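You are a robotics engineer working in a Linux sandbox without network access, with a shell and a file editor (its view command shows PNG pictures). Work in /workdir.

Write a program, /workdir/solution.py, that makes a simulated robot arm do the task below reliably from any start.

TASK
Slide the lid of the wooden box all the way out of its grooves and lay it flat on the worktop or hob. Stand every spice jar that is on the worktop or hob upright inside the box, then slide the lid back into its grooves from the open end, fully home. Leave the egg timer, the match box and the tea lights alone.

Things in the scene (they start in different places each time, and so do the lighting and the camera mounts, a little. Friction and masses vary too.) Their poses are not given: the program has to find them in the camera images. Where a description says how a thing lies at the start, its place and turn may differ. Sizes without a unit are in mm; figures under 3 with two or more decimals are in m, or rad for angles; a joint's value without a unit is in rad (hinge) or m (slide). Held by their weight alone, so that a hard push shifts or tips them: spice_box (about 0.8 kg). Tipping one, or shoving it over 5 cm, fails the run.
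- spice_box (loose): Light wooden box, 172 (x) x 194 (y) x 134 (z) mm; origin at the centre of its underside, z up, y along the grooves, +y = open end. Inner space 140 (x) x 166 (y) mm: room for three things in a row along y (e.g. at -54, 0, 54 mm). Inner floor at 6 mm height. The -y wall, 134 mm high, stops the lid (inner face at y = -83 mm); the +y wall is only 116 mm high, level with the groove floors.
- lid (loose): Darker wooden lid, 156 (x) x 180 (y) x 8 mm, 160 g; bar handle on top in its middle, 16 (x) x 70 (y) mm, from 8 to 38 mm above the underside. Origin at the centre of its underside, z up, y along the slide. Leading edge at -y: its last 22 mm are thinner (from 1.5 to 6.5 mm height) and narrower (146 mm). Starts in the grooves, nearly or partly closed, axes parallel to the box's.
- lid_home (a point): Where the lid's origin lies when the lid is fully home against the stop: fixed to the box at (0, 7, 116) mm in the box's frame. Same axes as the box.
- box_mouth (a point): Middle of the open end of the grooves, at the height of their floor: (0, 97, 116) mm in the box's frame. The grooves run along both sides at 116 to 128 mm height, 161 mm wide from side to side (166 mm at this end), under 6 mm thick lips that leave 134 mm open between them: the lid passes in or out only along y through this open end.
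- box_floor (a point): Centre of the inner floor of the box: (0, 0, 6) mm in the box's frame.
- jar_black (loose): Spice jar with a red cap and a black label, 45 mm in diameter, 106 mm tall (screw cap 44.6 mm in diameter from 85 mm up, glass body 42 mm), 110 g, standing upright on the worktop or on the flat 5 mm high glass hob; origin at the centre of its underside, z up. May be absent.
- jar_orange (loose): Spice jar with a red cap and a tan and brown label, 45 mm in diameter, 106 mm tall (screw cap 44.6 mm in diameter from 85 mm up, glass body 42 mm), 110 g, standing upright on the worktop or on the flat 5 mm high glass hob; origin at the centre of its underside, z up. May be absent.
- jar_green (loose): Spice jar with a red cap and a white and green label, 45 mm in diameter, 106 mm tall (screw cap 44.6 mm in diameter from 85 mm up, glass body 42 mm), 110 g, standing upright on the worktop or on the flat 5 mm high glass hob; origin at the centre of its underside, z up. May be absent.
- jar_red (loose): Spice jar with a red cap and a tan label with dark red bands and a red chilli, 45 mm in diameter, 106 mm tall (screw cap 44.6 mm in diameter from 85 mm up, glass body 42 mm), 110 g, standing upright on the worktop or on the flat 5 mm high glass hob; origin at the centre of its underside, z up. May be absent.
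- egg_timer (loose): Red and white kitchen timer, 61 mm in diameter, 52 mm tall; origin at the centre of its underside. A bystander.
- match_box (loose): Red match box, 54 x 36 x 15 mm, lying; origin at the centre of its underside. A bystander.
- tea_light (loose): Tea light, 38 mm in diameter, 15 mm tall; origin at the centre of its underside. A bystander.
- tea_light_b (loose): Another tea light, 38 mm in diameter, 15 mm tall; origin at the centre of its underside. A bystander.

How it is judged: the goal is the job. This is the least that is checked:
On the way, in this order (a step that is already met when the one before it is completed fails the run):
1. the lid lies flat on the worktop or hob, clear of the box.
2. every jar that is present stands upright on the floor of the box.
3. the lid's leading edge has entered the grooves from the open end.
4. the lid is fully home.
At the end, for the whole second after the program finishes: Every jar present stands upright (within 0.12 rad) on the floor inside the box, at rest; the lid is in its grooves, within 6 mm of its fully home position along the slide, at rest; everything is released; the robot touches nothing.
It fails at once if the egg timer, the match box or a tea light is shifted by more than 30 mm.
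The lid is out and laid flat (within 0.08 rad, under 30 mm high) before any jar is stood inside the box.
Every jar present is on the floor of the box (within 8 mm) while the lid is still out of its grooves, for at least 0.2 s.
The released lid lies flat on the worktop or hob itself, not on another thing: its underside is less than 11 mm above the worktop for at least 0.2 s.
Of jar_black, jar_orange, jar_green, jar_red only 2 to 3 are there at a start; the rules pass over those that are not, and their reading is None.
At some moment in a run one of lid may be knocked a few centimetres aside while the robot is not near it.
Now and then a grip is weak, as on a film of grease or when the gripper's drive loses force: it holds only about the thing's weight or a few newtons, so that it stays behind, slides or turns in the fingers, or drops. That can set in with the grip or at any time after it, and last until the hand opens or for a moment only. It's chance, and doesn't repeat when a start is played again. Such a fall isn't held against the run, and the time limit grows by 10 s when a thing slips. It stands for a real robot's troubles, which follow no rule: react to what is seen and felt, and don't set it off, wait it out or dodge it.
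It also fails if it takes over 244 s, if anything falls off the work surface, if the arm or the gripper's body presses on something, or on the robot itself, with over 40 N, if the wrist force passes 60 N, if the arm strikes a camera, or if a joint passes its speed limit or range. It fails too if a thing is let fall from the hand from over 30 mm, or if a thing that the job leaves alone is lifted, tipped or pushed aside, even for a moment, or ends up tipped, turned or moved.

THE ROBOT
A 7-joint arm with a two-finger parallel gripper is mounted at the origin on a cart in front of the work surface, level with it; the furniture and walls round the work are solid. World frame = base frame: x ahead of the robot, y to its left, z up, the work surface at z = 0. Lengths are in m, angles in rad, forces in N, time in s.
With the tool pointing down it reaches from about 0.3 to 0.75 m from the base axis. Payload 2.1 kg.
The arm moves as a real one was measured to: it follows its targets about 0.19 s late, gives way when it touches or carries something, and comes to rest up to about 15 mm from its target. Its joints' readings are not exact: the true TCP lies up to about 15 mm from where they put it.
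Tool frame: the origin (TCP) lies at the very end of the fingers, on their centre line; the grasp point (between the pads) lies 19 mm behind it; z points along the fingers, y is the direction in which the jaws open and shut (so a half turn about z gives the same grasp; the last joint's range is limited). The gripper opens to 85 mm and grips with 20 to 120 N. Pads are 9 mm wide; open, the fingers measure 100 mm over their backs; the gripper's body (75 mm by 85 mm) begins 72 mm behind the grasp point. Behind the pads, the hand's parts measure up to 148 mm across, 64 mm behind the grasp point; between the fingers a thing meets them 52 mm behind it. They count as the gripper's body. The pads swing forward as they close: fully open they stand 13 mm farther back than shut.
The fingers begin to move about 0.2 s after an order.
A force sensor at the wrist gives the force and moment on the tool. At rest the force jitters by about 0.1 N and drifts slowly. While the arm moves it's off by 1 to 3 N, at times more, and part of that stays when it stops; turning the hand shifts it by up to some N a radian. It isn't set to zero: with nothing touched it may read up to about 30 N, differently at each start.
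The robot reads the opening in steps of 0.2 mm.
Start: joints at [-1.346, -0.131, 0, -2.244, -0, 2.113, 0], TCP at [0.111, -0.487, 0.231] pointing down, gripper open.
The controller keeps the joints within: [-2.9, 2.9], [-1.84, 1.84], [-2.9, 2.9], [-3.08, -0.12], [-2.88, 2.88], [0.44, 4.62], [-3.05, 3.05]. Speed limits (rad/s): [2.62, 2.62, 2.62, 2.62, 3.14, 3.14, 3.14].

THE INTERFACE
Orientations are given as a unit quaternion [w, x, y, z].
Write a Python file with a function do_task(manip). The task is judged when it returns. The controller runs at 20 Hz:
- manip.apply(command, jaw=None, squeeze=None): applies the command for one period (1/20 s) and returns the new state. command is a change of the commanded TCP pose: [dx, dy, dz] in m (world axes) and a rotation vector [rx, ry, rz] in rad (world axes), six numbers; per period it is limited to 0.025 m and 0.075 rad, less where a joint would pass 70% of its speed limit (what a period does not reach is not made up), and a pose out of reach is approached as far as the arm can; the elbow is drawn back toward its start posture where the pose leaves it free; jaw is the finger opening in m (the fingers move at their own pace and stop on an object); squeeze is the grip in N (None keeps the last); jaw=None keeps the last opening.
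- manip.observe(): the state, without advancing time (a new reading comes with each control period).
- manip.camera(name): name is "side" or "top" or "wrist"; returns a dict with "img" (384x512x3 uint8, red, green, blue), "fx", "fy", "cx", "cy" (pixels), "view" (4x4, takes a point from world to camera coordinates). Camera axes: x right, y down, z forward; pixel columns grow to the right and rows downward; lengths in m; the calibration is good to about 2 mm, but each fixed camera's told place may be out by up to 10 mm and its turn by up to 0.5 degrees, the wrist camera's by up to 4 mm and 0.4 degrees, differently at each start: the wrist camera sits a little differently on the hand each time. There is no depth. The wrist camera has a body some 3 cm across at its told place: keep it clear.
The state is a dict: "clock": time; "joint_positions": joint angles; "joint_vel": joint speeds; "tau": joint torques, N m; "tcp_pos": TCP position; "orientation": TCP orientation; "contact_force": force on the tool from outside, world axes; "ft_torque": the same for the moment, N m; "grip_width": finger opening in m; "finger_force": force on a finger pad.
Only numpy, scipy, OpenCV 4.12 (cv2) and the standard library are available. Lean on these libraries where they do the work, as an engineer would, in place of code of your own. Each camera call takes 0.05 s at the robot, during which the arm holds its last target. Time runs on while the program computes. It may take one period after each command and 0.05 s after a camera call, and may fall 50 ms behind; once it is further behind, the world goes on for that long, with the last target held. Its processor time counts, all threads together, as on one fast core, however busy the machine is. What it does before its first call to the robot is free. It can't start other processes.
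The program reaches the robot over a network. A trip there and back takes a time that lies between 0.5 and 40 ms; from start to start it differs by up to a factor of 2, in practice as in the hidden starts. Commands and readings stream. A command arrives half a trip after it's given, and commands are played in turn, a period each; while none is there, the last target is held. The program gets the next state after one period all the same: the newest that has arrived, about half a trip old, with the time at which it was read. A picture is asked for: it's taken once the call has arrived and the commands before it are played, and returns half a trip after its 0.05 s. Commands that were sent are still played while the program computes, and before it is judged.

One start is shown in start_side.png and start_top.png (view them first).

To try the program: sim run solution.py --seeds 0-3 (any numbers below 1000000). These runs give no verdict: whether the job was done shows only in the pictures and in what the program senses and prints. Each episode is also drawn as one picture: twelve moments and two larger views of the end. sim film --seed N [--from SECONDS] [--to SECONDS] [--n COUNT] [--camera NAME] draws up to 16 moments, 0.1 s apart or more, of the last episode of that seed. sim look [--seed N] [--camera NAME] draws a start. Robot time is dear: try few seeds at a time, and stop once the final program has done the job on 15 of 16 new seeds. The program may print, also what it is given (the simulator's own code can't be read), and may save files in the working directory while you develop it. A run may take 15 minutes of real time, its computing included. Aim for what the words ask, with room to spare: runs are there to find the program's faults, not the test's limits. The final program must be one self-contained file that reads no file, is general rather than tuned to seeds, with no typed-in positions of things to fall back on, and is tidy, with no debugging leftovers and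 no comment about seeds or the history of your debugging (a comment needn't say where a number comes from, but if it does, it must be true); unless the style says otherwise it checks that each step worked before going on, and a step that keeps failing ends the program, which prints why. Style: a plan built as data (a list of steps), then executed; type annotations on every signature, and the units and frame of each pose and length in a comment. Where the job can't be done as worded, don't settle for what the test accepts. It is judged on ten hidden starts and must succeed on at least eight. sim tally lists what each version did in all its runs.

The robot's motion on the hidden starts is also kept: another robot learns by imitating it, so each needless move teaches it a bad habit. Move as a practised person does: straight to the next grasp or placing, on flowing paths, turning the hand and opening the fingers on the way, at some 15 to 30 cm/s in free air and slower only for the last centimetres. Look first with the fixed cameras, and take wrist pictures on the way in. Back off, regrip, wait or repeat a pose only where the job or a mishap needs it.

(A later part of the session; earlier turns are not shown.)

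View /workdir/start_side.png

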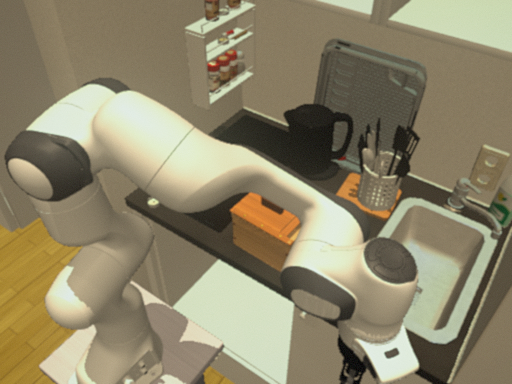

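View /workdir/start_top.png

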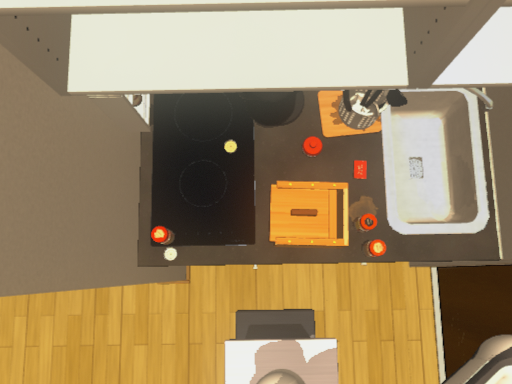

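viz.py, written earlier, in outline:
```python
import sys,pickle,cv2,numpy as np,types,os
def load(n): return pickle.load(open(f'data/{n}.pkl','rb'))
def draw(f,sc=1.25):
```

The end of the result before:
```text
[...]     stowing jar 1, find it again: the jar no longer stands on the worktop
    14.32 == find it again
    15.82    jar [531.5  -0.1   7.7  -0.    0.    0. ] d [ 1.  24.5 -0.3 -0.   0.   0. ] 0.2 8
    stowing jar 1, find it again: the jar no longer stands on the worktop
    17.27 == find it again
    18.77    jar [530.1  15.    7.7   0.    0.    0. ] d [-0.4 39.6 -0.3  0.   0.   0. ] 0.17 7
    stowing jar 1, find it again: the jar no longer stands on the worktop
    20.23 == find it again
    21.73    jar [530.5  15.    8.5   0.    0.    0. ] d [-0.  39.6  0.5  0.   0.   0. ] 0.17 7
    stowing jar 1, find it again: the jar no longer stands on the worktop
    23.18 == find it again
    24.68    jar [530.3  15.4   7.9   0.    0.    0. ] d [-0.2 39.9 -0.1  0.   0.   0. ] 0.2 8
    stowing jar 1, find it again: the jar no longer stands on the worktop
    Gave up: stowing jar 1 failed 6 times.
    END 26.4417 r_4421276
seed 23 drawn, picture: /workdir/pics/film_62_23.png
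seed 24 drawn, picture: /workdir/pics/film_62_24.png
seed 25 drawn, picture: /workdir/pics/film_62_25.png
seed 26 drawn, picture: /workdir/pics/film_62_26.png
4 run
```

```bash
cd /workdir; sed -n 286,396p part3.py; python3 viz.py r_5325423 l 14.9 17.6; python3 viz.py r_5325423 l 47.2 52.2 2
```

View /workdir/pics/film_62_24.png

View /workdir/pics/film_62_23.png

View /workdir/pics/film_62_26.png

```text
        arm = self.arm
        arm.brake()
        if self.held is None:
            return
        try:
            arm.watch()
        except Mishap:
            if isinstance(self.held, Jar):
                self.held.pose, self.held.lost = arm.pose @ self.held_in_hand, True
            else:
                self.lid, self.lid_lost = arm.pose @ self.held_in_hand, True
            self.held, arm.watch, arm.jaw = None, None, JAR_JAW

    # ---- the lid

    def hand_for_lid(self, y: float, z: float = SLIDE_Z) -> Array:
        """The hand's world pose that holds the lid in line with the grooves at y, z (m, box frame)."""
        return self.box @ make_pose((0, y, z)) @ np.linalg.inv(self.held_in_hand)

    def find_lid(self) -> None:
        """Look down on where the lid was lost: it is still in the grooves, or has come down near there."""
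        x, y, z = self.lid_in_box()
        near_grooves = z > GROOVE_Z - 0.02 and y < OUT_Y + 0.02
        height = GROOVE_Z + 0.13 if near_grooves else LOOK_Z
        self.travel(self.box @ hand_pose((x, y, height), np.pi / 2))
        self.arm.arrive(0.01)
        found = False
        if y > MOUTH_Y - 0.07:
            last, self.lid = self.lid, levelled(raised(self.lid, HOB_TOP - z))
            found = self.see_loose_lid(self.look()[0], 0.015)
            self.lid = self.lid if found else last
        if near_grooves and not found:
            view, _ = self.look()
            self.see_box(view, box_model, 0.008)
            found = self.see_lid_in_grooves(view)
        if not found and not self.see_loose_lid(self.stand_aside(), 0.015):
            raise Mishap("no camera shows the lid")
        self.lid_lost = False

    def reach_for_lid(self) -> None:
        """Come down around the handle, correcting the aim by two wrist pictures on the way in."""
        arm = self.arm
        in_grooves = self.lid_is_in_grooves()
        self.travel(raised(self.lid @ LID_GRIP, 0.11 if in_grooves else 0.16))
        arm.jaw = LID_JAW
        if not in_grooves and relative(self.box, arm.pose)[1, 3] < BOX_HALF_Y:
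            # The joints' errors change along the way, so the mouth is measured from near it.
            arm.run(lambda: relative(self.box, arm.pose)[1, 3] > 0.125 or arm.time_left < 0.35)
            self.see_box(self.look()[0], open_box_model, 0.004)
        moments = (lambda: arm.time_left < 0.25, lambda: arm.to_go[2] > -0.085)
        sigmas = ((0.014, 0.014, 0.006, 0.015, 0.015, 0.025), (0.003, 0.003, 0.003, 0.008, 0.008, 0.008))
        for due, sigma in zip(moments, sigmas):
            arm.run(due)
            view, hand = self.look()
            if not self.aligned:
                self.align(view, hand, sigma)
            seen = self.see_lid_in_grooves(view) if in_grooves else self.see_loose_lid(view, sigma[0])
            if not seen and (not in_grooves or due is moments[-1]):
                self.lid_lost = True
                raise Mishap("the lid is not where it was")
            target = self.lid @ LID_GRIP
            if np.linalg.norm(target[:2, 3] - arm.goal[:2]) > 0.03:
                arm.move(raised(target, arm.goal[2] - target[2, 3]))
                arm.run(lambda: arm.time_left < 0.3)
            arm.move(target, 0.14 if in_grooves else 0.18)
        self.aligned = True
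        arm.arrive(0.0025)

    def grip_lid(self) -> None:
        _, along, height = relative(self.lid, self.arm.pose)[:3, 3]
        self.held_in_hand = np.linalg.inv(hand_pose((0, along, height), np.pi / 2))
        self.grip("lid", HANDLE_WIDTH, LID_SQUEEZE)
        self.arm.zero_force()
        self.arm.force_zero[2] -= LID_WEIGHT

    def slide(self, y: float, speed: float, limit: float) -> bool:
        """Slide the lid toward y (m, box frame) at a speed in m/s, yielding to the grooves' sides.

        Returns as the stroke nears its end (True), or once it is resisted with `limit` N or the
        grip falters early on the way out (False).
        """
        arm, axes = self.arm, self.box[:3, :3]
        distance = y - relative(self.box, from_coordinates(arm.goal) @ self.held_in_hand)[1, 3]
        arm.shift(axes[:, 1] * distance, speed)
        ramp, give = arm.strokes[-1].ramp, np.array([0.8, 0, 1.3])  # s; N in the box's axes
        while arm.time_left > ramp * 0.7:
            arm.tick()
            self.lid = arm.pose @ self.held_in_hand
            force = arm.force @ axes
            if -np.sign(distance) * force[1] > limit:
                arm.halt()
                return False
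            if distance > 0 and self.grip_faltered and self.lid_in_box()[1] < BOX_HALF_Y + 0.02:
                arm.brake()  # the grooves still carry the lid; beyond here the fingers would have to
                arm.run()
                return False
            excess = np.clip(force - np.clip(force, -give, give), -4, 4) * (1, 0, 1)
            arm.goal[:3] += axes @ excess * 0.003 * PERIOD
        return True

    def slide_lid_out(self) -> None:
        arm = self.arm
        arm.move(self.hand_for_lid(self.lid_in_box()[1]), SLOW)
        for extra in (0.0, 0.012, 0.024, 0.036):  # m: the handle may have slid in the fingers
            if not self.slide(OUT_Y + extra, 0.13, 5):
                y = relative(self.box, from_coordinates(arm.goal) @ self.held_in_hand)[1, 3]
                self.lid = self.box @ make_pose((0, y, GROOVE_Z))
                self.release(LID_JAW)
                raise Mishap("the grip is weak" if self.grip_faltered else "the lid jams")
            arm.arrive(0.005)
            if self.see_lid_in_hand() and self.lid_in_box()[1] > MOUTH_Y + 0.005:
14.93 [ 407  -34  198   -7   -2 2188] e [-22   0   6  -7  -2 -93] F [1.4 1.5 1.2] w 58.0 ff 0
15.03 [ 420  -37  189  -13    7 2271] e [-15  -2   1 -13   7 -49] F [1.2 1.8 1.1] w 58.0 ff 0
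15.07 [ 424  -38  186  -16   12 2296] e [-13  -2   1 -16  12 -38] F [0.8 1.4 1. ] w 58.0 ff 0
15.12 [ 428  -38  183  -19   14 2314] e [-11  -3   2 -19  14 -27] F [2.1 1.3 2.6] w 58.0 ff 0
15.18 [ 430  -39  179  -20   13 2325] e [ -8  -3   3 -20  13 -17] F [1.6 1.1 2.3] w 58.0 ff 0
15.22 [ 433  -39  174  -22   12 2331] e [ -6  -4   5 -22  12 -11] F [0.6 0.8 2.4] w 58.0 ff 0
15.28 [ 435  -38  168  -21   10 2334] e [ -4  -3   8 -21  10  -7] F [1.3 1.4 2.9] w 58.0 ff 0
15.32 [ 436  -37  162  -19    9 2337] e [ -3  -3   9 -19   9  -5] F [0.5 1.  2. ] w 58.0 ff 0
15.38 [ 437  -37  155  -17    9 2340] e [ -2  -2  10 -17   9  -2] F [0.6 0.7 1.8] w 58.0 ff 0
15.43 [ 438  -36  148  -15    9 2341] e [ -1  -1  11 -15   9   0] F [0.9 1.9 1.4] w 58.0 ff 0
15.47 [ 438  -36  141  -14    9 2343] e [ -1  -1  12 -14   9   1] F [0.6 2.3 2. ] w 58.0 ff 0
15.57 [ 440  -35  133  -11    5 2343] e [  2   0  15 -11   5   1] F [-3.6  2.4 18.8] w 58.0 ff 8
15.62 [ 442  -34  133  -10    1 2343] e [  3  -1  24 -10   1   1] F [-5.4  0.7 22.3] w 58.0 ff 10
15.68 [ 442  -34  133   -9   -2 2342] e [ 4 -1 32 -9 -2  1] F [-8.   0.9 31.8] w 58.0 ff 15
15.72 [ 443  -34  133   -7   -7 2342] e [ 5 -1 39 -7 -7  0] F [-8.6  0.7 35.6] w 58.0 ff 17
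15.78 [ 445  -34  133   -6  -13 2341] e [  6  -1  46  -6 -13  -1] F [-9.   1.3 38.4] w 58.0 ff 18
15.82 [ 446  -33  133   -4  -18 2341] e [  7  -1  50  -4 -18  -1] F [-9.3  1.4 39.6] w 58.0 ff 19
15.88 [ 447  -33  133   -3  -22 2341] e [  8   0  52  -3 -22  -1] F [-9.8  1.4 40.7] w 58.0 ff 20
15.93 [ 448  -33  133   -1  -26 2340] e [  9   0  53  -1 -26  -1] F [-10.2   1.3  43. ] w 58.0 ff 21
15.97 [ 449  -33  133    0  -29 2340] e [ 10   0  53   0 -29  -2] F [-10.8   1.2  45.9] w 58.0 ff 22
16.02 [ 449  -32  133    1  -32 2340] e [ 11   0  53   1 -32  -2] F [-11.    1.3  47.8] w 58.0 ff 23
16.07 [ 449  -32  133    1  -32 2340] e [ 11   0  53   1 -32  -2] F [-10.9   1.6  48.5] w 58.0 ff 23
16.12 [ 449  -32  133    1  -32 2340] e [ 11   0  53   1 -32  -2] F [-10.4   1.6  48.2] w 58.0 ff 23
16.18 [ 449  -32  133    1  -32 2340] e [ 11   0  53   1 -32  -1] F [-9.8  1.5 48. ] w 58.0 ff 23
16.23 [ 449  -32  133    0  -32 2341] e [ 10   0  53   0 -32  -1] F [-9.4  1.6 47.8] w 58.0 ff 23
16.27 [ 449  -32  133    0  -32 2341] e [ 10   0  53   0 -32  -1] F [-8.8  1.6 47.3] w 58.0 ff 23
16.32 [ 449  -32  133   -1  -32 2341] e [ 10   0  53  -1 -32  -1] F [-8.2  1.8 47. ] w 58.0 ff 23
16.38 [ 449  -32  133   -1  -32 2341] e [ 10   0  53  -1 -32   0] F [-7.7  1.8 46.8] w 58.0 ff 23
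16.43 [ 449  -32  133   -1  -31 2341] e [ 10   0  53  -1 -31   0] F [-7.3  1.8 46.4] w 58.0 ff 22
16.48 [ 449  -32  133   -2  -31 2342] e [ 10   0  53  -2 -31   0] F [-6.7  1.8 46.2] w 58.0 ff 22
16.52 [ 449  -32  133   -2  -31 2342] e [ 10   0  53  -2 -31   0] F [-6.7  1.9 45.7] w 58.0 ff 22
16.57 [ 449  -32  133   -3  -31 2342] e [ 10   0  53  -3 -31   0] F [-6.6  1.7 44.9] w 58.0 ff 22
16.62 [ 449  -32  133   -3  -31 2342] e [ 10   0  53  -3 -31   1] F [-6.6  1.9 45.7] w 58.0 ff 22
16.68 [ 449  -32  133   -3  -31 2343] e [ 10   0  53  -3 -31   1] F [-6.6  2.2 45.6] w 58.0 ff 22
16.73 [ 449  -32  133   -4  -31 2343] e [ 10   0  53  -4 -31   1] F [-6.9  2.1 45.7] w 58.0 ff 22
16.77 [ 449  -32  133   -4  -31 2344] e [ 10   0  53  -4 -31   2] F [-6.9  2.3 45.8] w 58.0 ff 22
16.82 [ 449  -32  133   -5  -31 2344] e [ 10   0  53  -5 -31   2] F [-6.9  2.2 45.8] w 58.0 ff 22
16.88 [ 449  -32  133   -4  -31 2344] e [ 10   0  53  -4 -31   2] F [-6.7  2.  45.8] w 58.0 ff 22
16.93 [ 449  -32  133   -4  -31 2344] e [ 10   0  53  -4 -31   2] F [-7.1  2.  45.8] w 58.0 ff 22
16.98 [ 449  -32  133   -3  -31 2344] e [ 10   0  53  -3 -31   2] F [-7.   2.  45.7] w 58.0 ff 22
17.02 [ 448  -34  134   -3  -28 2343] e [  9  -1  54  -3 -28   1] F [-10.4  -1.1  49.5] w 52.2 ff 24
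17.07 [ 447  -36  135   -3  -24 2341] e [  8  -3  55  -3 -24  -1] F [-11.4  -1.1  49.7] w 44.8 ff 24
17.12 [ 445  -38  136   -3  -22 2340] e [  7  -5  56  -3 -22  -2] F [-11.6  -1.2  48.8] w 37.2 ff 23
17.18 [ 445  -39  137   -3  -22 2339] e [  6  -7  56  -3 -22  -3] F [-11.2  -1.9  49. ] w 29.8 ff 24
17.23 [ 445  -41  137   -3  -23 2339] e [  6  -8  56  -3 -23  -3] F [-10.3  -2.5  47.6] w 22.2 ff 23
17.27 [ 445  -41  138   -3  -23 2338] e [  6  -9  55  -3 -23  -3] F [-9.  -3.4 43.6] w 14.8 ff 21
17.32 [ 445  -42  138   -4  -23 2338] e [  6  -9  52  -4 -23  -4] F [-7.9 -3.9 39.8] w 7.2 ff 19
17.38 [ 445  -42  138   -4  -23 2337] e [  6 -10  46  -4 -23  -4] F [-5.9 -3.4 34.2] w 0.7 ff 17
17.43 [ 446  -40  138   -2  -25 2337] e [  7  -8  39  -2 -25  -4] F [ 5.4 -0.7 18.9] w 6.7 ff 9
17.48 [ 447  -37  138   -1  -26 2341] e [  8  -5  30  -1 -26   0] F [ 5.   0.  16.6] w 14.1 ff 7
17.52 [ 447  -35  139   -1  -24 2347] e [  8  -2  19  -1 -24   5] F [ 4.6  1.1 10.1] w 21.5 ff 4
17.57 [ 445  -32  138   -2  -14 2353] e [  6   1   6  -2 -14  11] F [3.4 0.9 4.9] w 29.1 ff 2
47.33 [ 508  122  135   -3   -5 1499] e [-1  2 -1 -3 -5 -2] F [0.2 0.5 0.6] w 13.6 ff 59
47.42 [ 509  120  134   -4    0 1501] e [ 0  4 -2 -2 -1  1] F [ 0.   0.4 -0.1] w 13.6 ff 59
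47.52 [ 509  117  134   -5    2 1500] e [ 1  4 -3 -2  2  2] F [ 0.1 -0.1  0.4] w 13.6 ff 59
47.62 [ 510  113  134   -5    4 1499] e [ 2  2 -3 -2  3  1] F [ 0.6 -0.   0.1] w 13.6 ff 59
47.73 [ 510  111  134   -5    4 1499] e [ 2  1 -3 -2  4  1] F [0.1 0.2 0.4] w 13.6 ff 59
47.83 [ 510  111  134   -5    4 1499] e [ 2  0 -3 -2  4  1] F [0.3 0.1 0.1] w 13.6 ff 59
47.92 [ 510  111  135   -5    4 1499] e [ 2  0 -2 -1  3  1] F [0.3 0.  0.2] w 13.6 ff 59
48.02 [ 510  111  136   -4    3 1499] e [ 2  0 -1  0  3  1] F [0.1 0.2 0.3] w 13.6 ff 59
48.12 [ 510  111  137   -4    2 1499] e [2 1 0 0 1 1] F [ 0.1  0.4 -0. ] w 13.6 ff 59
48.23 [ 510  111  138   -3    0 1499] e [3 3 1 0 0 1] F [-0.1  0.4 -0.2] w 13.6 ff 59
48.33 [ 510  108  138   -3    0 1499] e [3 4 1 0 0 1] F [-0.6  0.6 -0.5] w 13.6 ff 59
48.42 [ 510  103  138   -3    1 1498] e [3 4 1 0 0 0] F [0.2 0.5 0.4] w 13.6 ff 59
48.52 [ 509   98  138   -4    2 1498] e [2 3 1 0 2 0] F [0.6 0.5 0.2] w 13.6 ff 59
48.62 [ 508   93  138   -4    4 1497] e [ 1  3  1 -1  4 -1] F [ 0.2 -0.3  0.2] w 13.6 ff 59
48.73 [ 507   88  137   -4    6 1497] e [ 0  3  1 -1  5 -1] F [ 0.1 -0.3 -0.2] w 13.6 ff 59
48.83 [ 505   84  137   -5    7 1497] e [ 0  3  0 -1  7 -1] F [-0.2  0.2 -0.6] w 13.6 ff 59
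48.92 [ 504   81  138   -3    8 1495] e [-1  4  1  1  8 -3] F [-0.4  1.8 -0.4] w 13.6 ff 59
49.02 [ 503   78  138   -2    9 1494] e [-2  6  1  1  9 -4] F [-0.3  2.1  0.2] w 13.6 ff 59
49.12 [ 502   75  138   -2   10 1494] e [-1 -4  0  0  1 -1] F [-0.8  0.1 -0.2] w 13.6 ff 59
49.23 [ 502   77  138   -1   10 1496] e [-2 -8  0  1  1  1] F [-0.2 -1.2 -0.1] w 13.6 ff 59
49.33 [ 502   83  138    0    9 1501] e [ -3 -10   0   2   0   7] F [ 0.4 -0.9  0.2] w 13.6 ff 59
49.42 [ 501   91  139    0    7 1504] e [-4 -9  1  2 -2 10] F [-0.3 -1.  -0.8] w 13.6 ff 59
49.52 [ 501  100  139    1    6 1505] e [-4 -8  1  3 -3 11] F [-0.1 -0.5 -0.2] w 13.6 ff 59
49.62 [ 502  109  139    1    3 1505] e [-4 -7  2  3 -6 10] F [-0.4 -0.3 -0.6] w 13.6 ff 59
49.73 [ 503  117  139    2    1 1504] e [-3 -3  2  4 -7  9] F [-0.6  0.6 -0.4] w 13.6 ff 59
49.83 [ 505  121  139    2    1 1502] e [-3 -1  1  5 -4  6] F [ 0.1  0.5 -0.1] w 13.6 ff 59
49.92 [ 507  122  139    2    0 1501] e [-1  1  0  6 -1  3] F [-0.2  0.3  0.2] w 13.6 ff 59
50.08 [ 508  122  139    2    0 1498] e [0 2 0 6 0 0] F [-0.  -0.1  0.2] w 13.6 ff 59
50.17 [ 509  122  138    2    0 1497] e [ 0  5 -1  6  0 -1] F [0.2 0.3 0.2] w 13.6 ff 59
50.27 [ 509  120  138    2    0 1494] e [ 1  8 -1  5  0 -4] F [-0.4  0.4 -0.1] w 13.6 ff 59
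50.38 [ 510  118  138    2    0 1488] e [ 2  8 -1  5  0 -9] F [-0.1 -0.1 -0.4] w 13.6 ff 59
50.48 [ 511  114  138    2    0 1486] e [  3   8  -1   5   0 -12] F [ 0.1 -0.6  0.1] w 13.6 ff 59
50.58 [ 511  109  138    0    1 1486] e [  4   8  -1   3   1 -12] F [-0.2  0.8  0.3] w 13.6 ff 59
50.67 [ 511  103  137   -1    3 1487] e [  4   6  -2   2   2 -11] F [ 0.1 -0.3 -0.2] w 13.6 ff 59
50.77 [ 511   97  137   -2    4 1488] e [ 4  4 -2  1  4 -9] F [ 0.4  0.3 -0.3] w 13.6 ff 59
50.88 [ 509   91  137   -3    5 1491] e [ 3  3 -2  0  5 -7] F [-0.  -0.  -0.6] w 13.6 ff 59
50.98 [ 508   86  138   -4    5 1493] e [ 2  3 -1 -1  5 -5] F [-0.5 -0.2 -0.4] w 13.6 ff 59
51.08 [ 507   82  139   -4    6 1495] e [ 1  3  0 -1  5 -3] F [ 0.5  0.2 -1.4] w 13.6 ff 59
51.17 [ 505   78  139   -4    7 1496] e [-1  3  0 -1  7 -2] F [ 0.2  0.4 -1.6] w 13.6 ff 59
51.27 [ 503   74  138   -4    9 1497] e [-2  4 -1 -1  8 -1] F [-0.   1.8 -1.1] w 13.6 ff 59
51.38 [ 502   71  138   -4    9 1496] e [-1 -2  0  0  0  0] F [-0.4  1.5 -1.3] w 13.6 ff 59
51.48 [ 502   69  138   -4   10 1495] e [-1 -6  0  0  1 -1] F [-0.1 -0.8 -1.8] w 13.6 ff 59
51.58 [ 501   73  138   -4   10 1502] e [ -3 -10   0   0   1   6] F [ 0.2 -0.7 -1. ] w 13.6 ff 59
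51.67 [ 500   81  138   -4   10 1506] e [ -4 -10   0   0   1  10] F [-0.2 -0.2 -0.1] w 13.6 ff 59
51.77 [ 500   89  139   -3    8 1508] e [ -5 -10   1   0  -1  12] F [-0.8 -0.3 -1.3] w 13.6 ff 59
51.88 [ 500   99  139   -3    6 1508] e [-5 -8  1  1 -3 12] F [-0.2  0.2 -0.7] w 13.6 ff 59
51.98 [ 502  108  140   -2    2 1507] e [-4 -7  2  2 -7 11] F [-0.2 -0.1  0.7] w 13.6 ff 59
52.08 [ 504  116  141   -1    1 1505] e [-3 -4  3  2 -8  9] F [0.4 0.5 0.6] w 13.6 ff 59
52.17 [ 505  122  141   -1    1 1503] e [-2 -5  3  2 -4  7] F [ 0.2 -0.8 -0.2] w 13.6 ff 59
```

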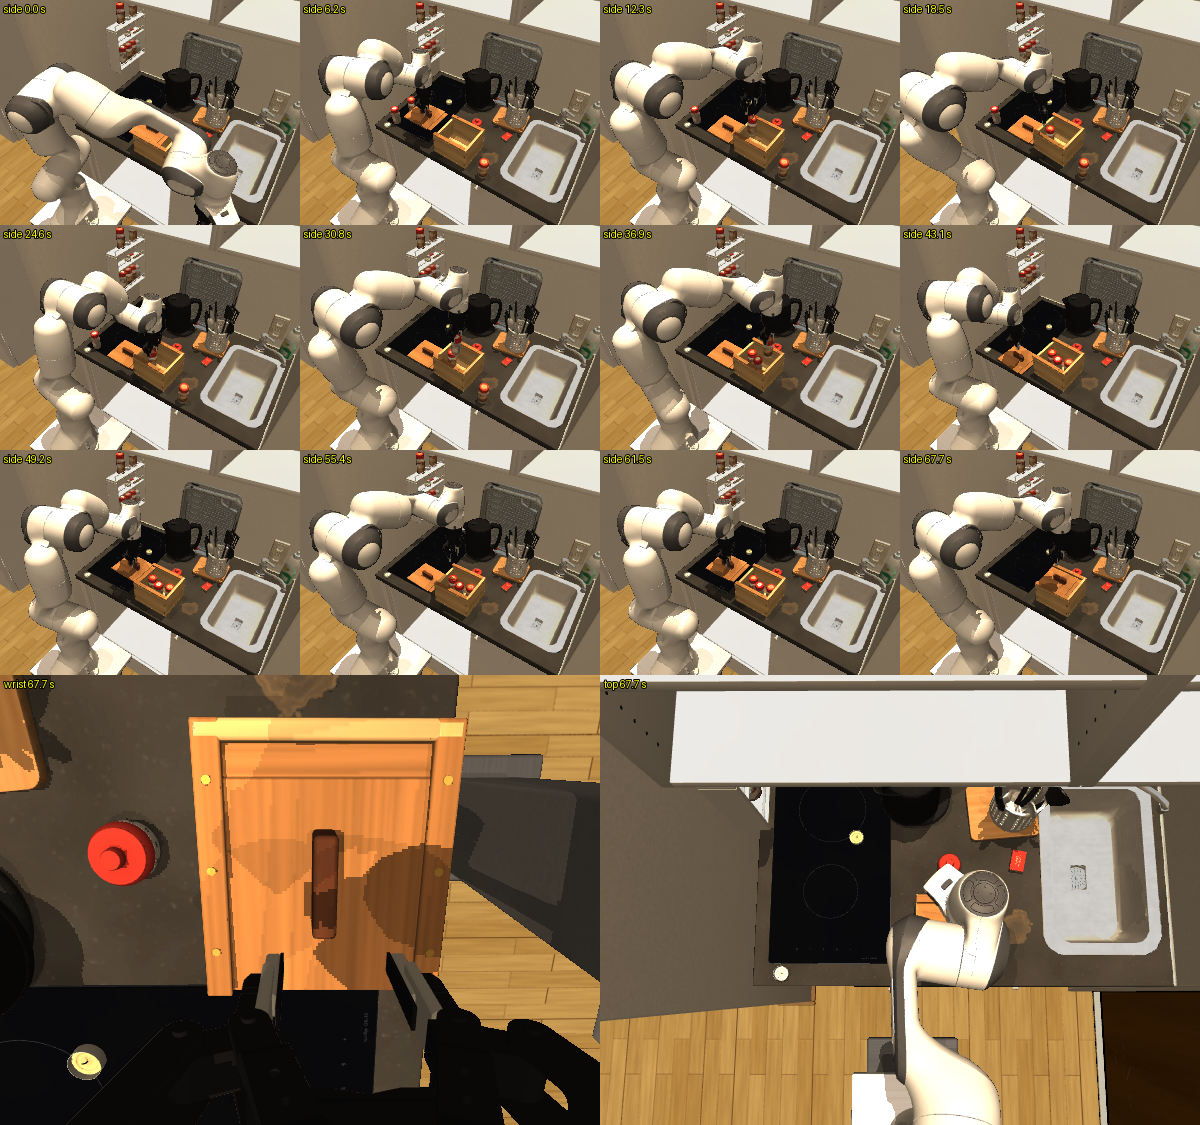

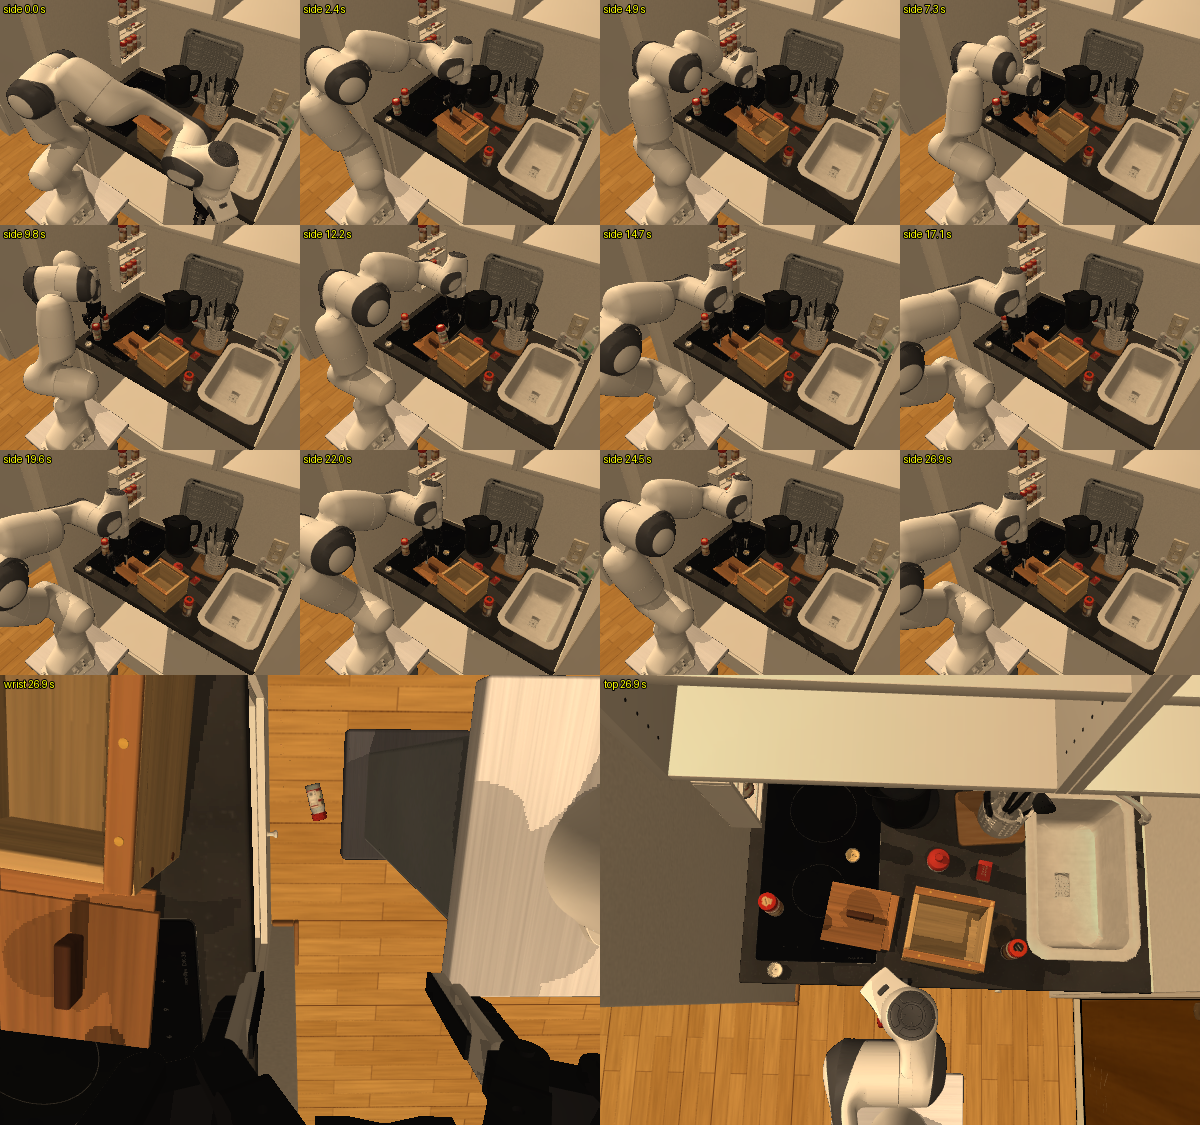

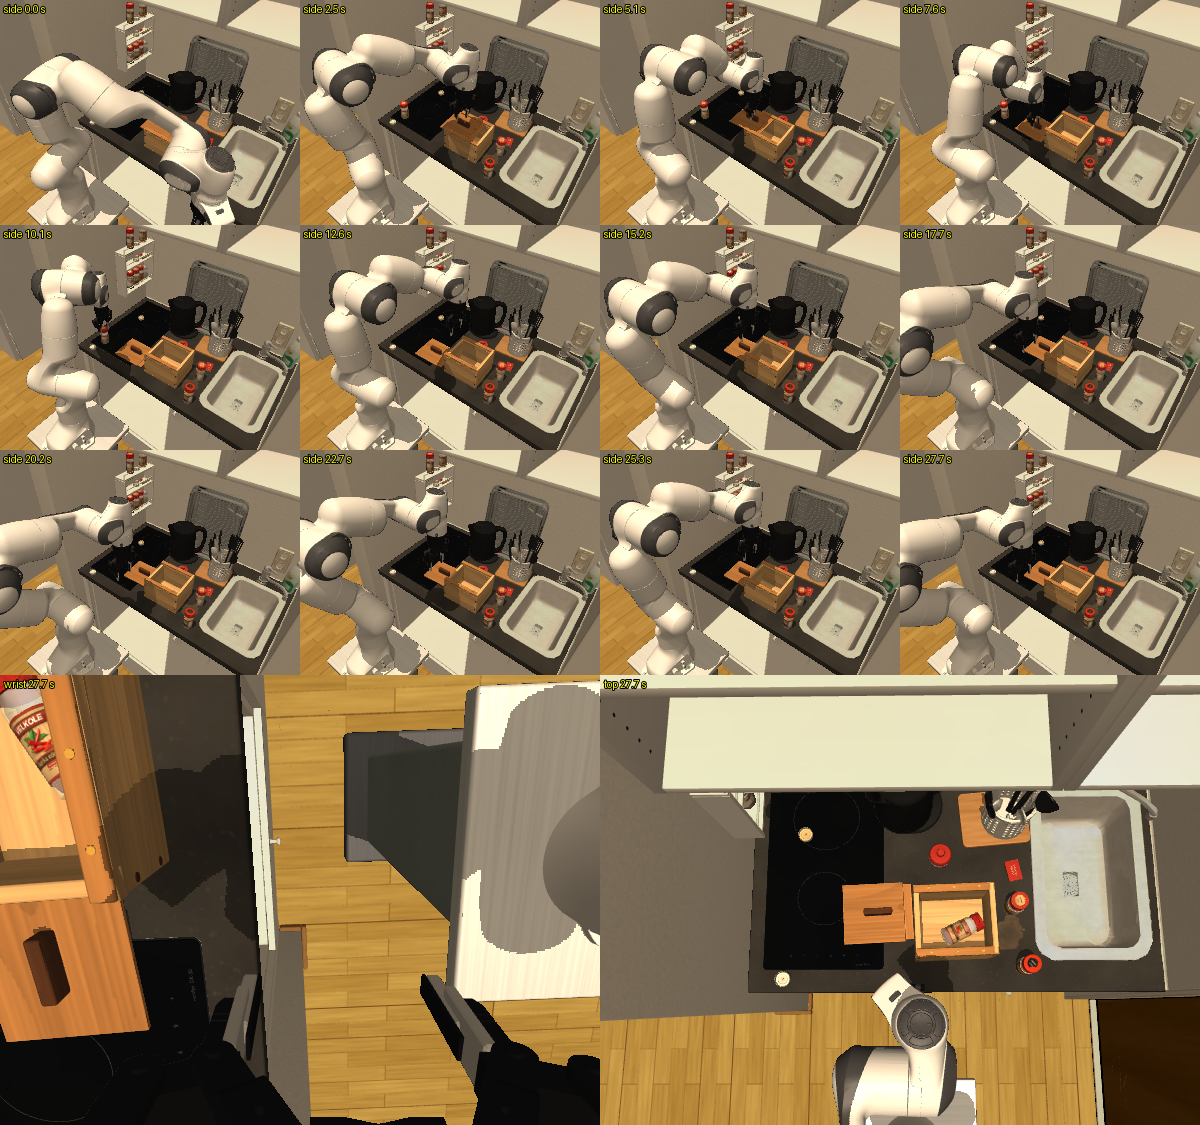

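```bash
cd /workdir; python3 viz.py r_5325423 f 40 64 box lid_in_hand; python3 viz.py r_5325423 l 59.3 61 2;python3 viz.py r_5325423 l 61.8 63.5 2
```

View /workdir/pics/v.png

```text
59.43 [ 496  113  134   -4   -4 1563] e [-2  2  0 -5 -4  0] F [ 0.3 -0.1 -0.2] w 13.6 ff 59
59.53 [ 495  110  133   -3    0 1564] e [-2  3 -1 -4  0  2] F [0.1 0.2 0. ] w 13.6 ff 59
59.63 [ 495  105  133   -2    2 1562] e [-2  2 -2 -4  2  2] F [-0.2  0.1  0.5] w 13.6 ff 59
59.73 [ 495  101  133   -1    2 1560] e [-1  0 -2 -2  2  0] F [ 0.3 -0.8  0.4] w 13.6 ff 59
59.83 [ 496  100  133    1    2 1559] e [-1 -1 -2 -1  2  0] F [ 0.1 -0.5  0. ] w 13.6 ff 59
59.93 [ 496  100  133    1    1 1560] e [-1 -1 -1  0  1  0] F [ 0.1 -0.3 -0.3] w 13.6 ff 59
60.03 [ 496  101  134    2    1 1559] e [-1 -1 -1  0  1  0] F [ 0.   0.1 -0.1] w 13.6 ff 59
60.13 [ 496  100  134    2    0 1560] e [0 1 0 0 0 0] F [-0.1  0.3 -0.2] w 13.6 ff 59
60.23 [ 496   98  135    2    0 1561] e [0 3 0 0 0 1] F [-0.5  0.3 -0.4] w 13.6 ff 59
60.33 [ 497   95  135    2    0 1561] e [1 4 0 0 0 1] F [-0.4  0.5 -0.3] w 13.6 ff 59
60.43 [ 497   90  135    2    0 1560] e [1 4 0 0 0 1] F [-0.6  0.8  0.3] w 13.6 ff 59
60.53 [ 497   85  135    2    1 1560] e [1 4 0 0 1 0] F [ 0.3  0.  -0.1] w 13.6 ff 59
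60.63 [ 497   80  135    1    2 1560] e [1 3 0 0 2 0] F [-0.  -0.3  0.5] w 13.6 ff 59
60.73 [ 496   75  135    1    3 1560] e [0 3 0 0 3 0] F [0.4 0.2 0.5] w 13.6 ff 59
60.83 [ 496   73  135    4    3 1562] e [0 5 1 2 3 2] F [-0.1  2.1  1. ] w 13.6 ff 59
60.93 [ 496   70  136    4    2 1562] e [ 0 -4  1  0  0  0] F [-0.6 -1.1 -0. ] w 13.6 ff 59
61.89 [ 496  113  136    7    0 1560] e [0 3 0 5 0 0] F [0.  0.  0.3] w 13.6 ff 59
61.99 [ 496  112  136    7    1 1558] e [ 0  6 -1  5  1 -2] F [-0.4  0.4  0.1] w 13.6 ff 59
62.09 [ 497  110  136    7    1 1554] e [ 0  8 -1  5  1 -6] F [ 0.3 -0.2  0.1] w 13.6 ff 59
62.19 [ 497  107  136    7    1 1549] e [  1   8  -1   4   1 -11] F [-0.3 -0.1 -0.3] w 13.6 ff 59
62.29 [ 498  103  136    6    1 1548] e [  2   8  -1   4   1 -12] F [-0.   0.4 -0.1] w 13.6 ff 59
62.39 [ 499   97  136    6    1 1548] e [  3   7  -1   4   1 -12] F [ 0.7 -0.4 -0.3] w 13.6 ff 59
62.49 [ 500   91  136    5    2 1549] e [  3   5  -1   2   2 -11] F [-0.2 -0.2 -0.2] w 13.6 ff 59
62.59 [ 500   85  135    4    4 1551] e [ 3  4 -1  1  4 -9] F [ 0.  -0.2 -0.1] w 13.6 ff 59
62.69 [ 499   80  135    3    5 1553] e [ 3  3 -2  0  5 -6] F [-0.4 -0.3  0.1] w 13.6 ff 59
62.79 [ 498   75  135    2    5 1556] e [ 2  3 -1  0  5 -4] F [-0.1  0.3 -0.1] w 13.6 ff 59
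62.89 [ 497   71  136    2    5 1558] e [ 1  3 -1  0  5 -2] F [ 0.3  0.1 -0.3] w 13.6 ff 59
62.99 [ 496   67  137    1    5 1559] e [ 0  3  0 -1  5 -1] F [0.1 0.  0.1] w 13.6 ff 59
63.09 [ 495   62  137    1    5 1560] e [-1  3  0 -1  5  0] F [ 0.4 -0.1 -0. ] w 13.6 ff 59
63.19 [ 495   58  137    1    5 1560] e [-1  2  1 -1  5  0] F [ 0.2 -0.5  0.2] w 13.6 ff 59
63.34 [ 494   55  138    1    5 1560] e [-2  2  1 -1  5  0] F [-0.   0.3 -0.4] w 13.6 ff 59
63.44 [ 494   51  137    1    6 1562] e [-2  7  1 -1  6  2] F [ 0.4  1.1 -0.1] w 13.6 ff 59
```

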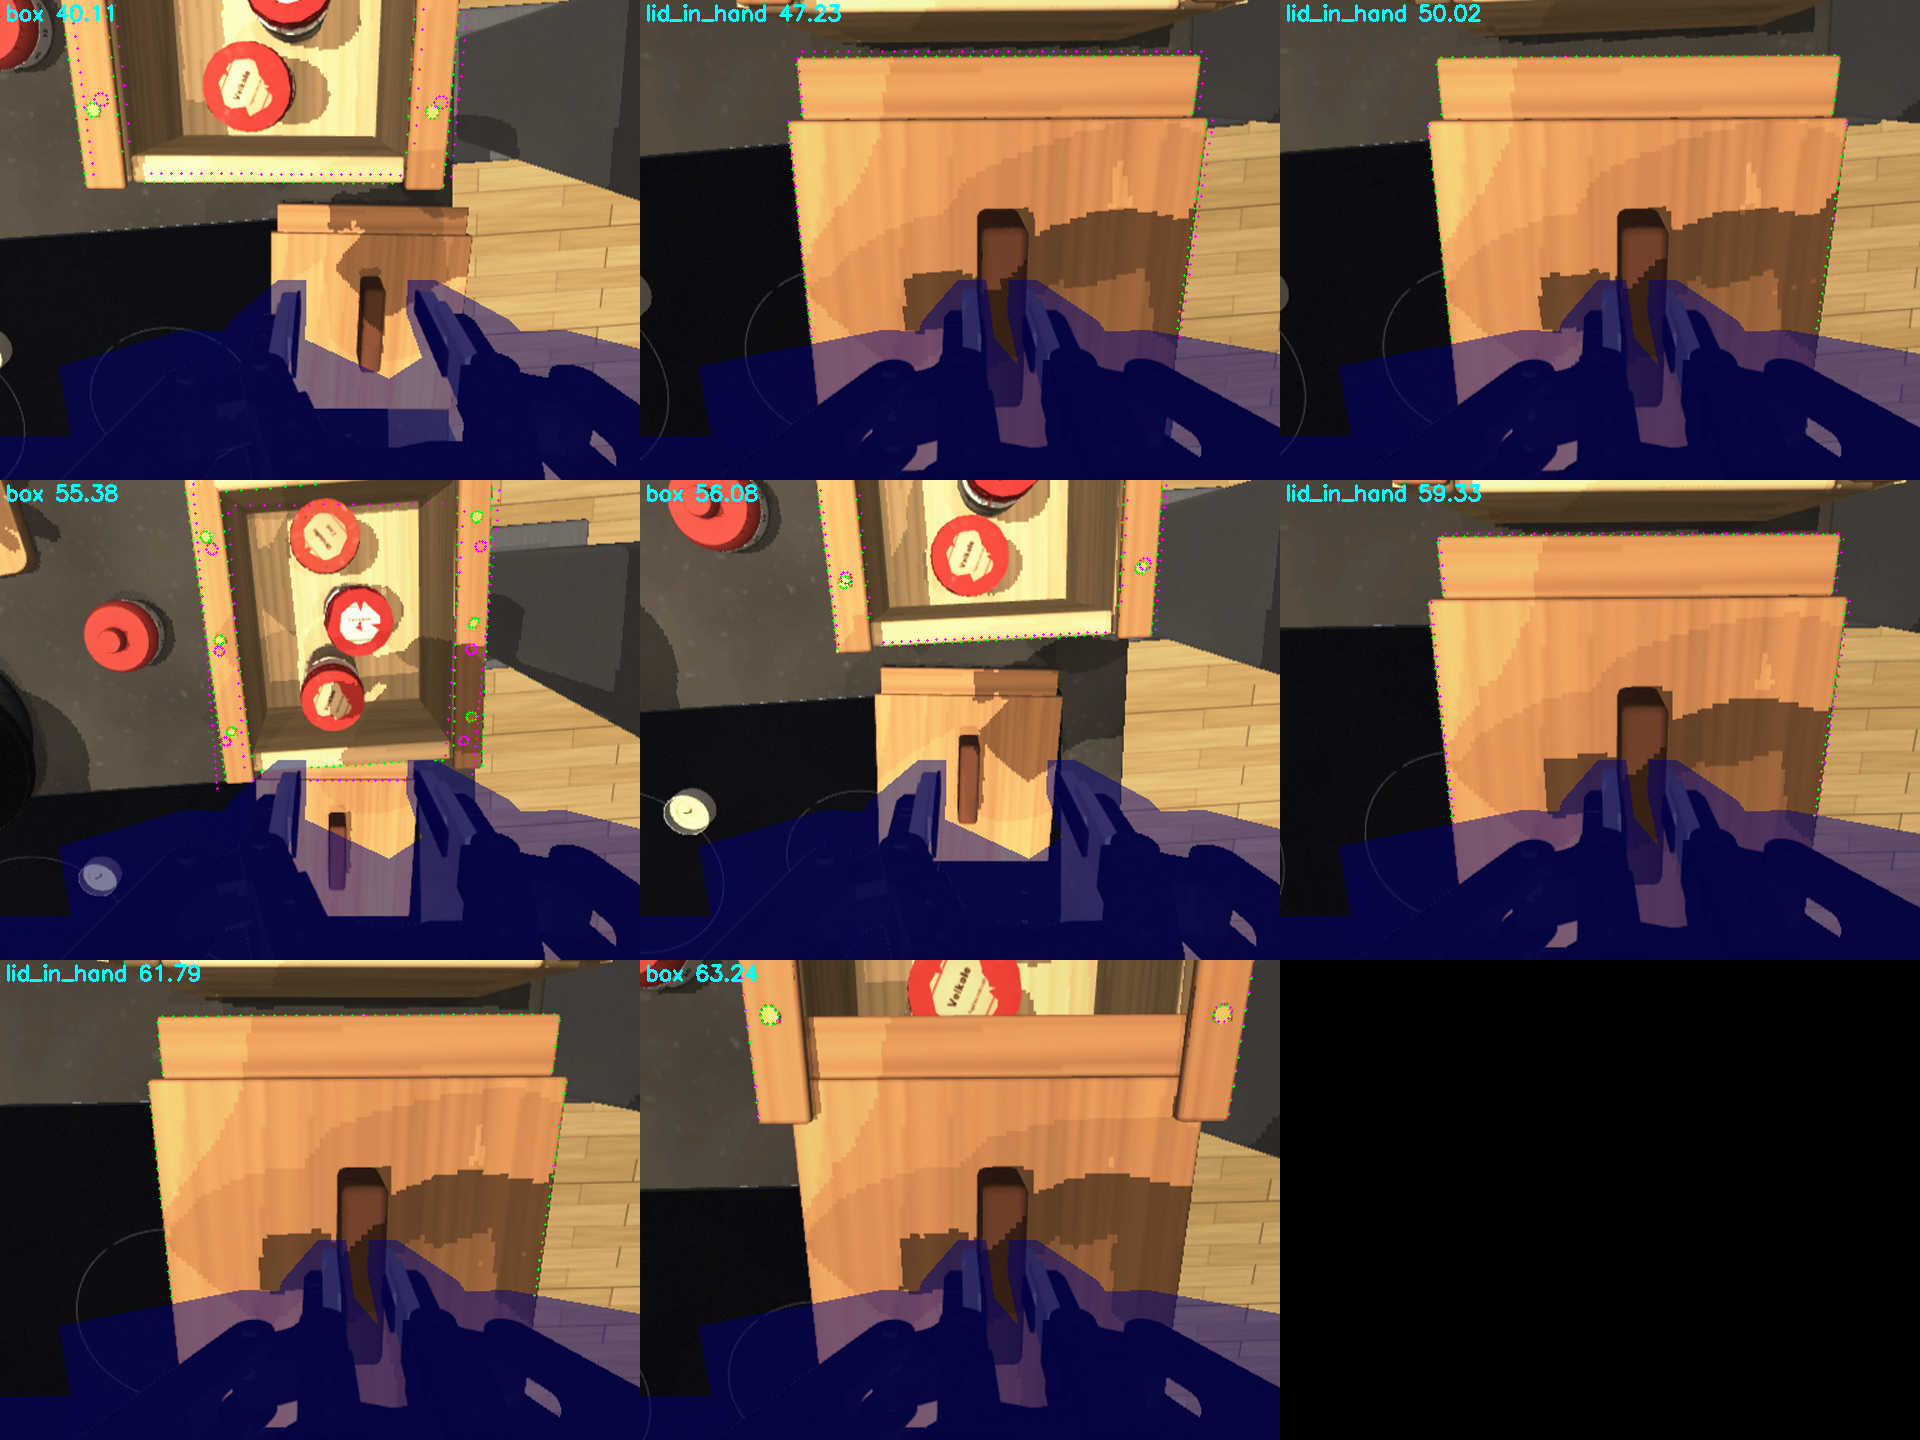

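```bash
cd /workdir; cat > st.py <<'E'
import glob,os,pickle,numpy as np
from viz import *
for f in sorted(glob.glob('data/r_*.pkl'),key=os.path.getmtime)[-24:]:
    try: log,pics,fits,marks=pickle.load(open(f,'rb'))
    except Exception as e: print(f,e); continue
    n=[i for i,m in marks if m=='enter the grooves']
    out=[]
    for k,(i,m) in enumerate(marks):
        if m in('enter the grooves','push the lid home'):
            j=marks[k+1][0] if k+1<len(marks) else len(log)
            F=np.array([l[0]['contact_force']-l[5] for l in log[i+2:min(j,i+30)]])
            if len(F): out.append((m[:2],F[:,2].min().round(1),F[:,2].max().round(1),F[:,1].max().round(1)))
    print(f,len(n),round(log[-1][0]['clock'],1),' '.join(f'{a}:z{b}..{c} y{d}' for a,b,c,d in out))
E
python3 st.py
```

```text
data/r_6104606.pkl 5 58.9 en:z-1.0..0.9 y0.9 en:z-0.9..0.8 y2.7 en:z-0.5..0.7 y0.4 en:z-0.6..0.5 y0.4 en:z-0.5..0.5 y2.2
data/r_6356733.pkl 5 64.1 en:z-0.8..0.5 y0.2 en:z-1.9..0.9 y2.3 en:z-0.2..0.7 y0.9 en:z-1.2..0.7 y0.9 en:z-0.7..0.4 y2.0
data/r_6507736.pkl 5 58.3 en:z-0.6..0.9 y0.5 en:z-2.0..0.6 y0.5 en:z-0.7..0.9 y1.8 en:z-0.3..1.0 y0.8 en:z-1.1..1.1 y1.5
data/r_6663532.pkl 5 60.9 en:z-0.2..0.7 y0.7 en:z-0.8..0.3 y2.3 en:z-0.4..0.5 y0.9 en:z-0.4..0.5 y0.4 en:z-0.7..0.6 y2.4
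data/r_6949682.pkl 0 15.0 
data/r_7558018.pkl 5 60.6 en:z-0.3..0.8 y0.8 en:z-2.1..0.8 y2.1 en:z-0.3..1.1 y1.8 en:z-1.0..0.7 y1.4 en:z-1.6..0.4 y1.9
data/r_7645569.pkl 5 56.5 en:z-0.9..0.9 y0.9 en:z-2.1..1.4 y2.0 en:z-0.8..0.3 y2.2 en:z-0.6..0.8 y0.7 en:z-0.9..1.0 y2.0
data/r_7985715.pkl 5 57.9 en:z-1.2..0.3 y2.2 en:z-0.9..1.6 y2.1 en:z-0.3..1.2 y0.7 en:z-0.9..-0.0 y0.2 en:z-1.1..0.5 y1.0
data/r_9902094.pkl 1 29.6 en:z-0.7..0.8 y1.4 pu:z-1.1..0.8 y1.8
data/r_9917137.pkl 1 37.1 en:z-0.9..0.7 y0.5 pu:z-0.8..0.8 y1.0
data/r_81861.pkl 1 37.9 en:z-0.5..0.6 y0.6 pu:z-1.3..0.9 y1.6
data/r_304694.pkl 1 40.6 en:z-0.4..0.8 y1.2 pu:z-1.4..0.7 y2.2
data/r_1431504.pkl 1 30.0 en:z-0.8..0.6 y1.0 pu:z-3.0..-0.0 y1.1
data/r_1519053.pkl 1 30.2 en:z-0.5..0.2 y0.8 pu:z-0.9..0.5 y1.7
data/r_1685845.pkl 1 29.7 en:z-0.8..0.4 y0.4 pu:z-1.1..1.0 y2.0
data/r_1692336.pkl 1 38.4 en:z-0.5..0.5 y0.7 pu:z-0.8..1.5 y1.4
data/r_2146012.pkl 1 30.2 en:z-0.3..0.6 y0.5 pu:z-0.5..1.2 y1.8
data/r_2244877.pkl 2 33.9 en:z-0.7..0.5 y2.6 en:z-0.6..0.5 y1.5 pu:z-1.1..0.6 y1.2
data/r_2370390.pkl 1 30.9 en:z-0.4..0.4 y0.7 pu:z-3.7..0.7 y1.8
data/r_2926627.pkl 2 58.0 en:z-0.3..0.8 y0.7 en:z-0.6..1.6 y2.5
data/r_4353551.pkl 0 25.6 
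data/r_4421276.pkl 0 26.4 
data/r_4775558.pkl 1 41.6 en:z-0.8..0.6 y1.5 pu:z-0.8..0.9 y1.5
data/r_5325423.pkl 4 66.2 en:z-1.3..0.4 y2.4 en:z-1.9..0.3 y2.2 en:z-0.4..1.2 y2.1 en:z-0.6..0.2 y0.5 pu:z-2.3..0.4 y1.4
```

```bash
cd /workdir; cat > st2.py <<'E'
import glob,os,pickle,numpy as np
for f in sorted(glob.glob('data/r_*.pkl'),key=os.path.getmtime)[-24:]:
    log,pics,fits,marks=pickle.load(open(f,'rb'))
    F=np.array([np.linalg.norm(l[0]['contact_force']-l[5]) for l in log if l[5] is not None]); i=F.argmax()
    print(f,F.max().round(1),[m for k,m in marks if k<=i][-1])
E
python3 st2.py; cat ed.py
```

```text
data/r_6104606.pkl 11.3 stand it in the box
data/r_6356733.pkl 15.8 stand it in the box
data/r_6507736.pkl 8.7 stand it in the box
data/r_6663532.pkl 13.9 stand it in the box
data/r_6949682.pkl 4.6 find the lid again
data/r_7558018.pkl 12.3 stand it in the box
data/r_7645569.pkl 18.8 stand it in the box
data/r_7985715.pkl 85.5 stand it in the box
data/r_9902094.pkl 6.6 stand it in the box
data/r_9917137.pkl 15.2 stand it in the box
data/r_81861.pkl 5.8 stand it in the box
data/r_304694.pkl 9.0 grip the handle
data/r_1431504.pkl 18.7 stand it in the box
data/r_1519053.pkl 14.4 stand it in the box
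data/r_1685845.pkl 7.4 stand it in the box
data/r_1692336.pkl 6.7 stand it in the box
data/r_2146012.pkl 6.5 lay the lid down
data/r_2244877.pkl 7.3 slide the lid out
data/r_2370390.pkl 19.4 stand it in the box
data/r_2926627.pkl 17.7 stand it in the box
data/r_4353551.pkl 5.0 lay the lid down
data/r_4421276.pkl 9.6 slide the lid out
data/r_4775558.pkl 16.2 stand it in the box
data/r_5325423.pkl 51.0 grasp it
class F:
    def __init__(s,n): s.n=n; s.s=open(n).read()
    def rep(s,a,b):
        assert s.s.count(a)==1,(s.s.count(a),a); s.s=s.s.replace(a,b)
    def between(s,a,b,t):
        i=s.s.index(a);j=s.s.index(b,i); s.s=s.s[:i]+t+s.s[j:]
    def save(s): open(s.n,'w').write(s.s)
```

```bash
cd /workdir; cat > st3.py <<'E'
import glob,os,pickle,numpy as np
np.set_printoptions(precision=1,suppress=True,linewidth=200)
for n in 'r_7985715 r_1431504 r_2370390 r_4775558 r_2926627'.split():
    log,pics,fits,marks=pickle.load(open(f'data/{n}.pkl','rb'))
    F=np.array([np.linalg.norm(l[0]['contact_force']-l[5]) for l in log]); i=F.argmax()
    print(n,[(round(log[k][0]['clock'],1),m) for k,m in marks if k<=i][-1])
    for l in log[i-4:i+5]: print('  ',round(l[0]['clock'],2),np.array(l[0]['tcp_pos'])*1000,l[0]['contact_force']-l[5],round(l[0]['finger_force']),round(l[0]['grip_width']*1000,1))
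E
python3 st3.py
```

```text
r_7985715 (15.4, 'stand it in the box')
   16.93 [560.6 -51.5 142.3] [ 0.6 -0.6  0.5] 103 37.9
   16.98 [560.6 -51.6 133.3] [ 0.4  0.2 -0.9] 103 37.9
   17.02 [560.6 -51.7 124.5] [-0.2 -0.1 -0.8] 103 37.9
   17.07 [560.4 -51.8 116.4] [ 0.6 -0.1 -1.1] 103 37.9
   17.12 [560.1 -51.9 109.6] [-18.5   5.7  83.3] 114 38.1
   17.18 [561.9 -51.7 109.9] [0.4 0.1 1.6] 103 37.9
   17.23 [562.2 -51.5 109.8] [-0.3  0.2  3.3] 104 37.9
   17.27 [562.3 -51.6 109.9] [0.4 0.1 0.6] 103 37.9
   17.32 [562.3 -51.8 109.9] [ 0.3 -0.   0.8] 103 37.9
r_1431504 (17.4, 'stand it in the box')
   19.93 [ 479.1 -146.1   87.6] [-0.4 -0.6 -0.9] 46 42.7
   19.98 [ 479.7 -146.3   86.1] [-0.4 -0.5 -0.8] 46 42.7
   20.02 [ 480.1 -146.5   84.7] [-0.6 -0.4 -0.9] 46 42.7
   20.07 [ 480.4 -146.6   83.3] [-0.5 -0.4 -0.6] 46 42.7
   20.12 [ 480.5 -146.7   81.9] [-5.1  0.4 17.9] 48 42.7
   20.18 [ 481.4 -147.1   82.1] [-0.2 -0.5  1.8] 46 42.7
   20.23 [ 481.8 -147.3   82. ] [-0.2 -0.4  2. ] 47 42.7
   20.27 [ 481.8 -147.3   82. ] [-0.3 -0.2  1.7] 46 42.7
   20.32 [ 481.8 -147.4   82. ] [-0.3 -0.1  1.4] 46 42.7
r_2370390 (18.0, 'stand it in the box')
   20.54 [ 499.2 -157.2   87.8] [-0.2 -0.  -0.8] 47 42.7
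   20.59 [ 499.9 -157.5   86.2] [-0.  -0.  -0.9] 47 42.7
   20.64 [ 500.6 -157.7   84.8] [ 0.2 -0.3 -0.4] 47 42.7
   20.69 [ 501.1 -157.9   83.5] [ 0.1  0.3 -0.7] 47 42.7
   20.74 [ 501.6 -158.    82.3] [-6.1  0.6 18.4] 49 42.7
   20.79 [ 502.3 -158.5   82.4] [-1.1 -0.3  3.7] 47 42.7
   20.84 [ 502.6 -158.7   82.4] [-0.2 -0.   0.6] 47 42.7
   20.89 [ 502.6 -158.7   82.4] [-0.3  0.2  0.2] 47 42.7
   20.94 [ 502.6 -158.7   82.4] [-0.3  0.1  0.1] 47 42.7
r_4775558 (15.2, 'stand it in the box')
   17.38 [543.5 -54.   90.5] [ 0.6  0.6 -1.7] 46 42.3
   17.43 [544.1 -53.9  88.9] [ 0.5  1.  -1.8] 46 42.3
   17.48 [544.6 -53.8  87.5] [ 0.7  1.  -1.5] 46 42.3
   17.53 [544.9 -53.7  86.2] [ 1.2  0.6 -1. ] 46 42.3
   17.58 [545.2 -53.6  85.1] [-2.2  2.1 15.9] 47 42.3
   17.63 [545.8 -53.4  85.1] [-0.4  0.3  3.3] 46 42.3
   17.68 [545.8 -53.4  85.1] [-0.7  0.5  4.2] 46 42.3
   17.73 [545.9 -53.5  85.2] [0.4 0.4 1.2] 46 42.3
   17.78 [545.9 -53.6  85.2] [0.4 0.5 1.2] 46 42.3
r_2926627 (17.6, 'stand it in the box')
   20.33 [548.1 -99.9  88.7] [-0.4 -0.4  0.4] 46 42.7
   20.38 [548.4 -99.8  87.4] [-0.8 -0.4  0.4] 46 42.7
   20.43 [548.6 -99.6  86.1] [-0.4 -0.6  0.3] 46 42.7
   20.48 [548.7 -99.4  84.7] [-0.5 -0.6  0.4] 46 42.7
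   20.53 [548.8 -99.2  83.6] [-5.5 -0.6 16.8] 48 42.7
   20.58 [549.4 -99.3  83.6] [-1.4 -0.8  5.5] 46 42.7
   20.63 [549.6 -99.4  83.6] [-1.  -0.5  3.8] 46 42.7
   20.68 [549.7 -99.4  83.7] [-0.5 -0.5  1.6] 46 42.7
   20.73 [549.7 -99.4  83.7] [-0.7 -0.5  2. ] 46 42.7
```

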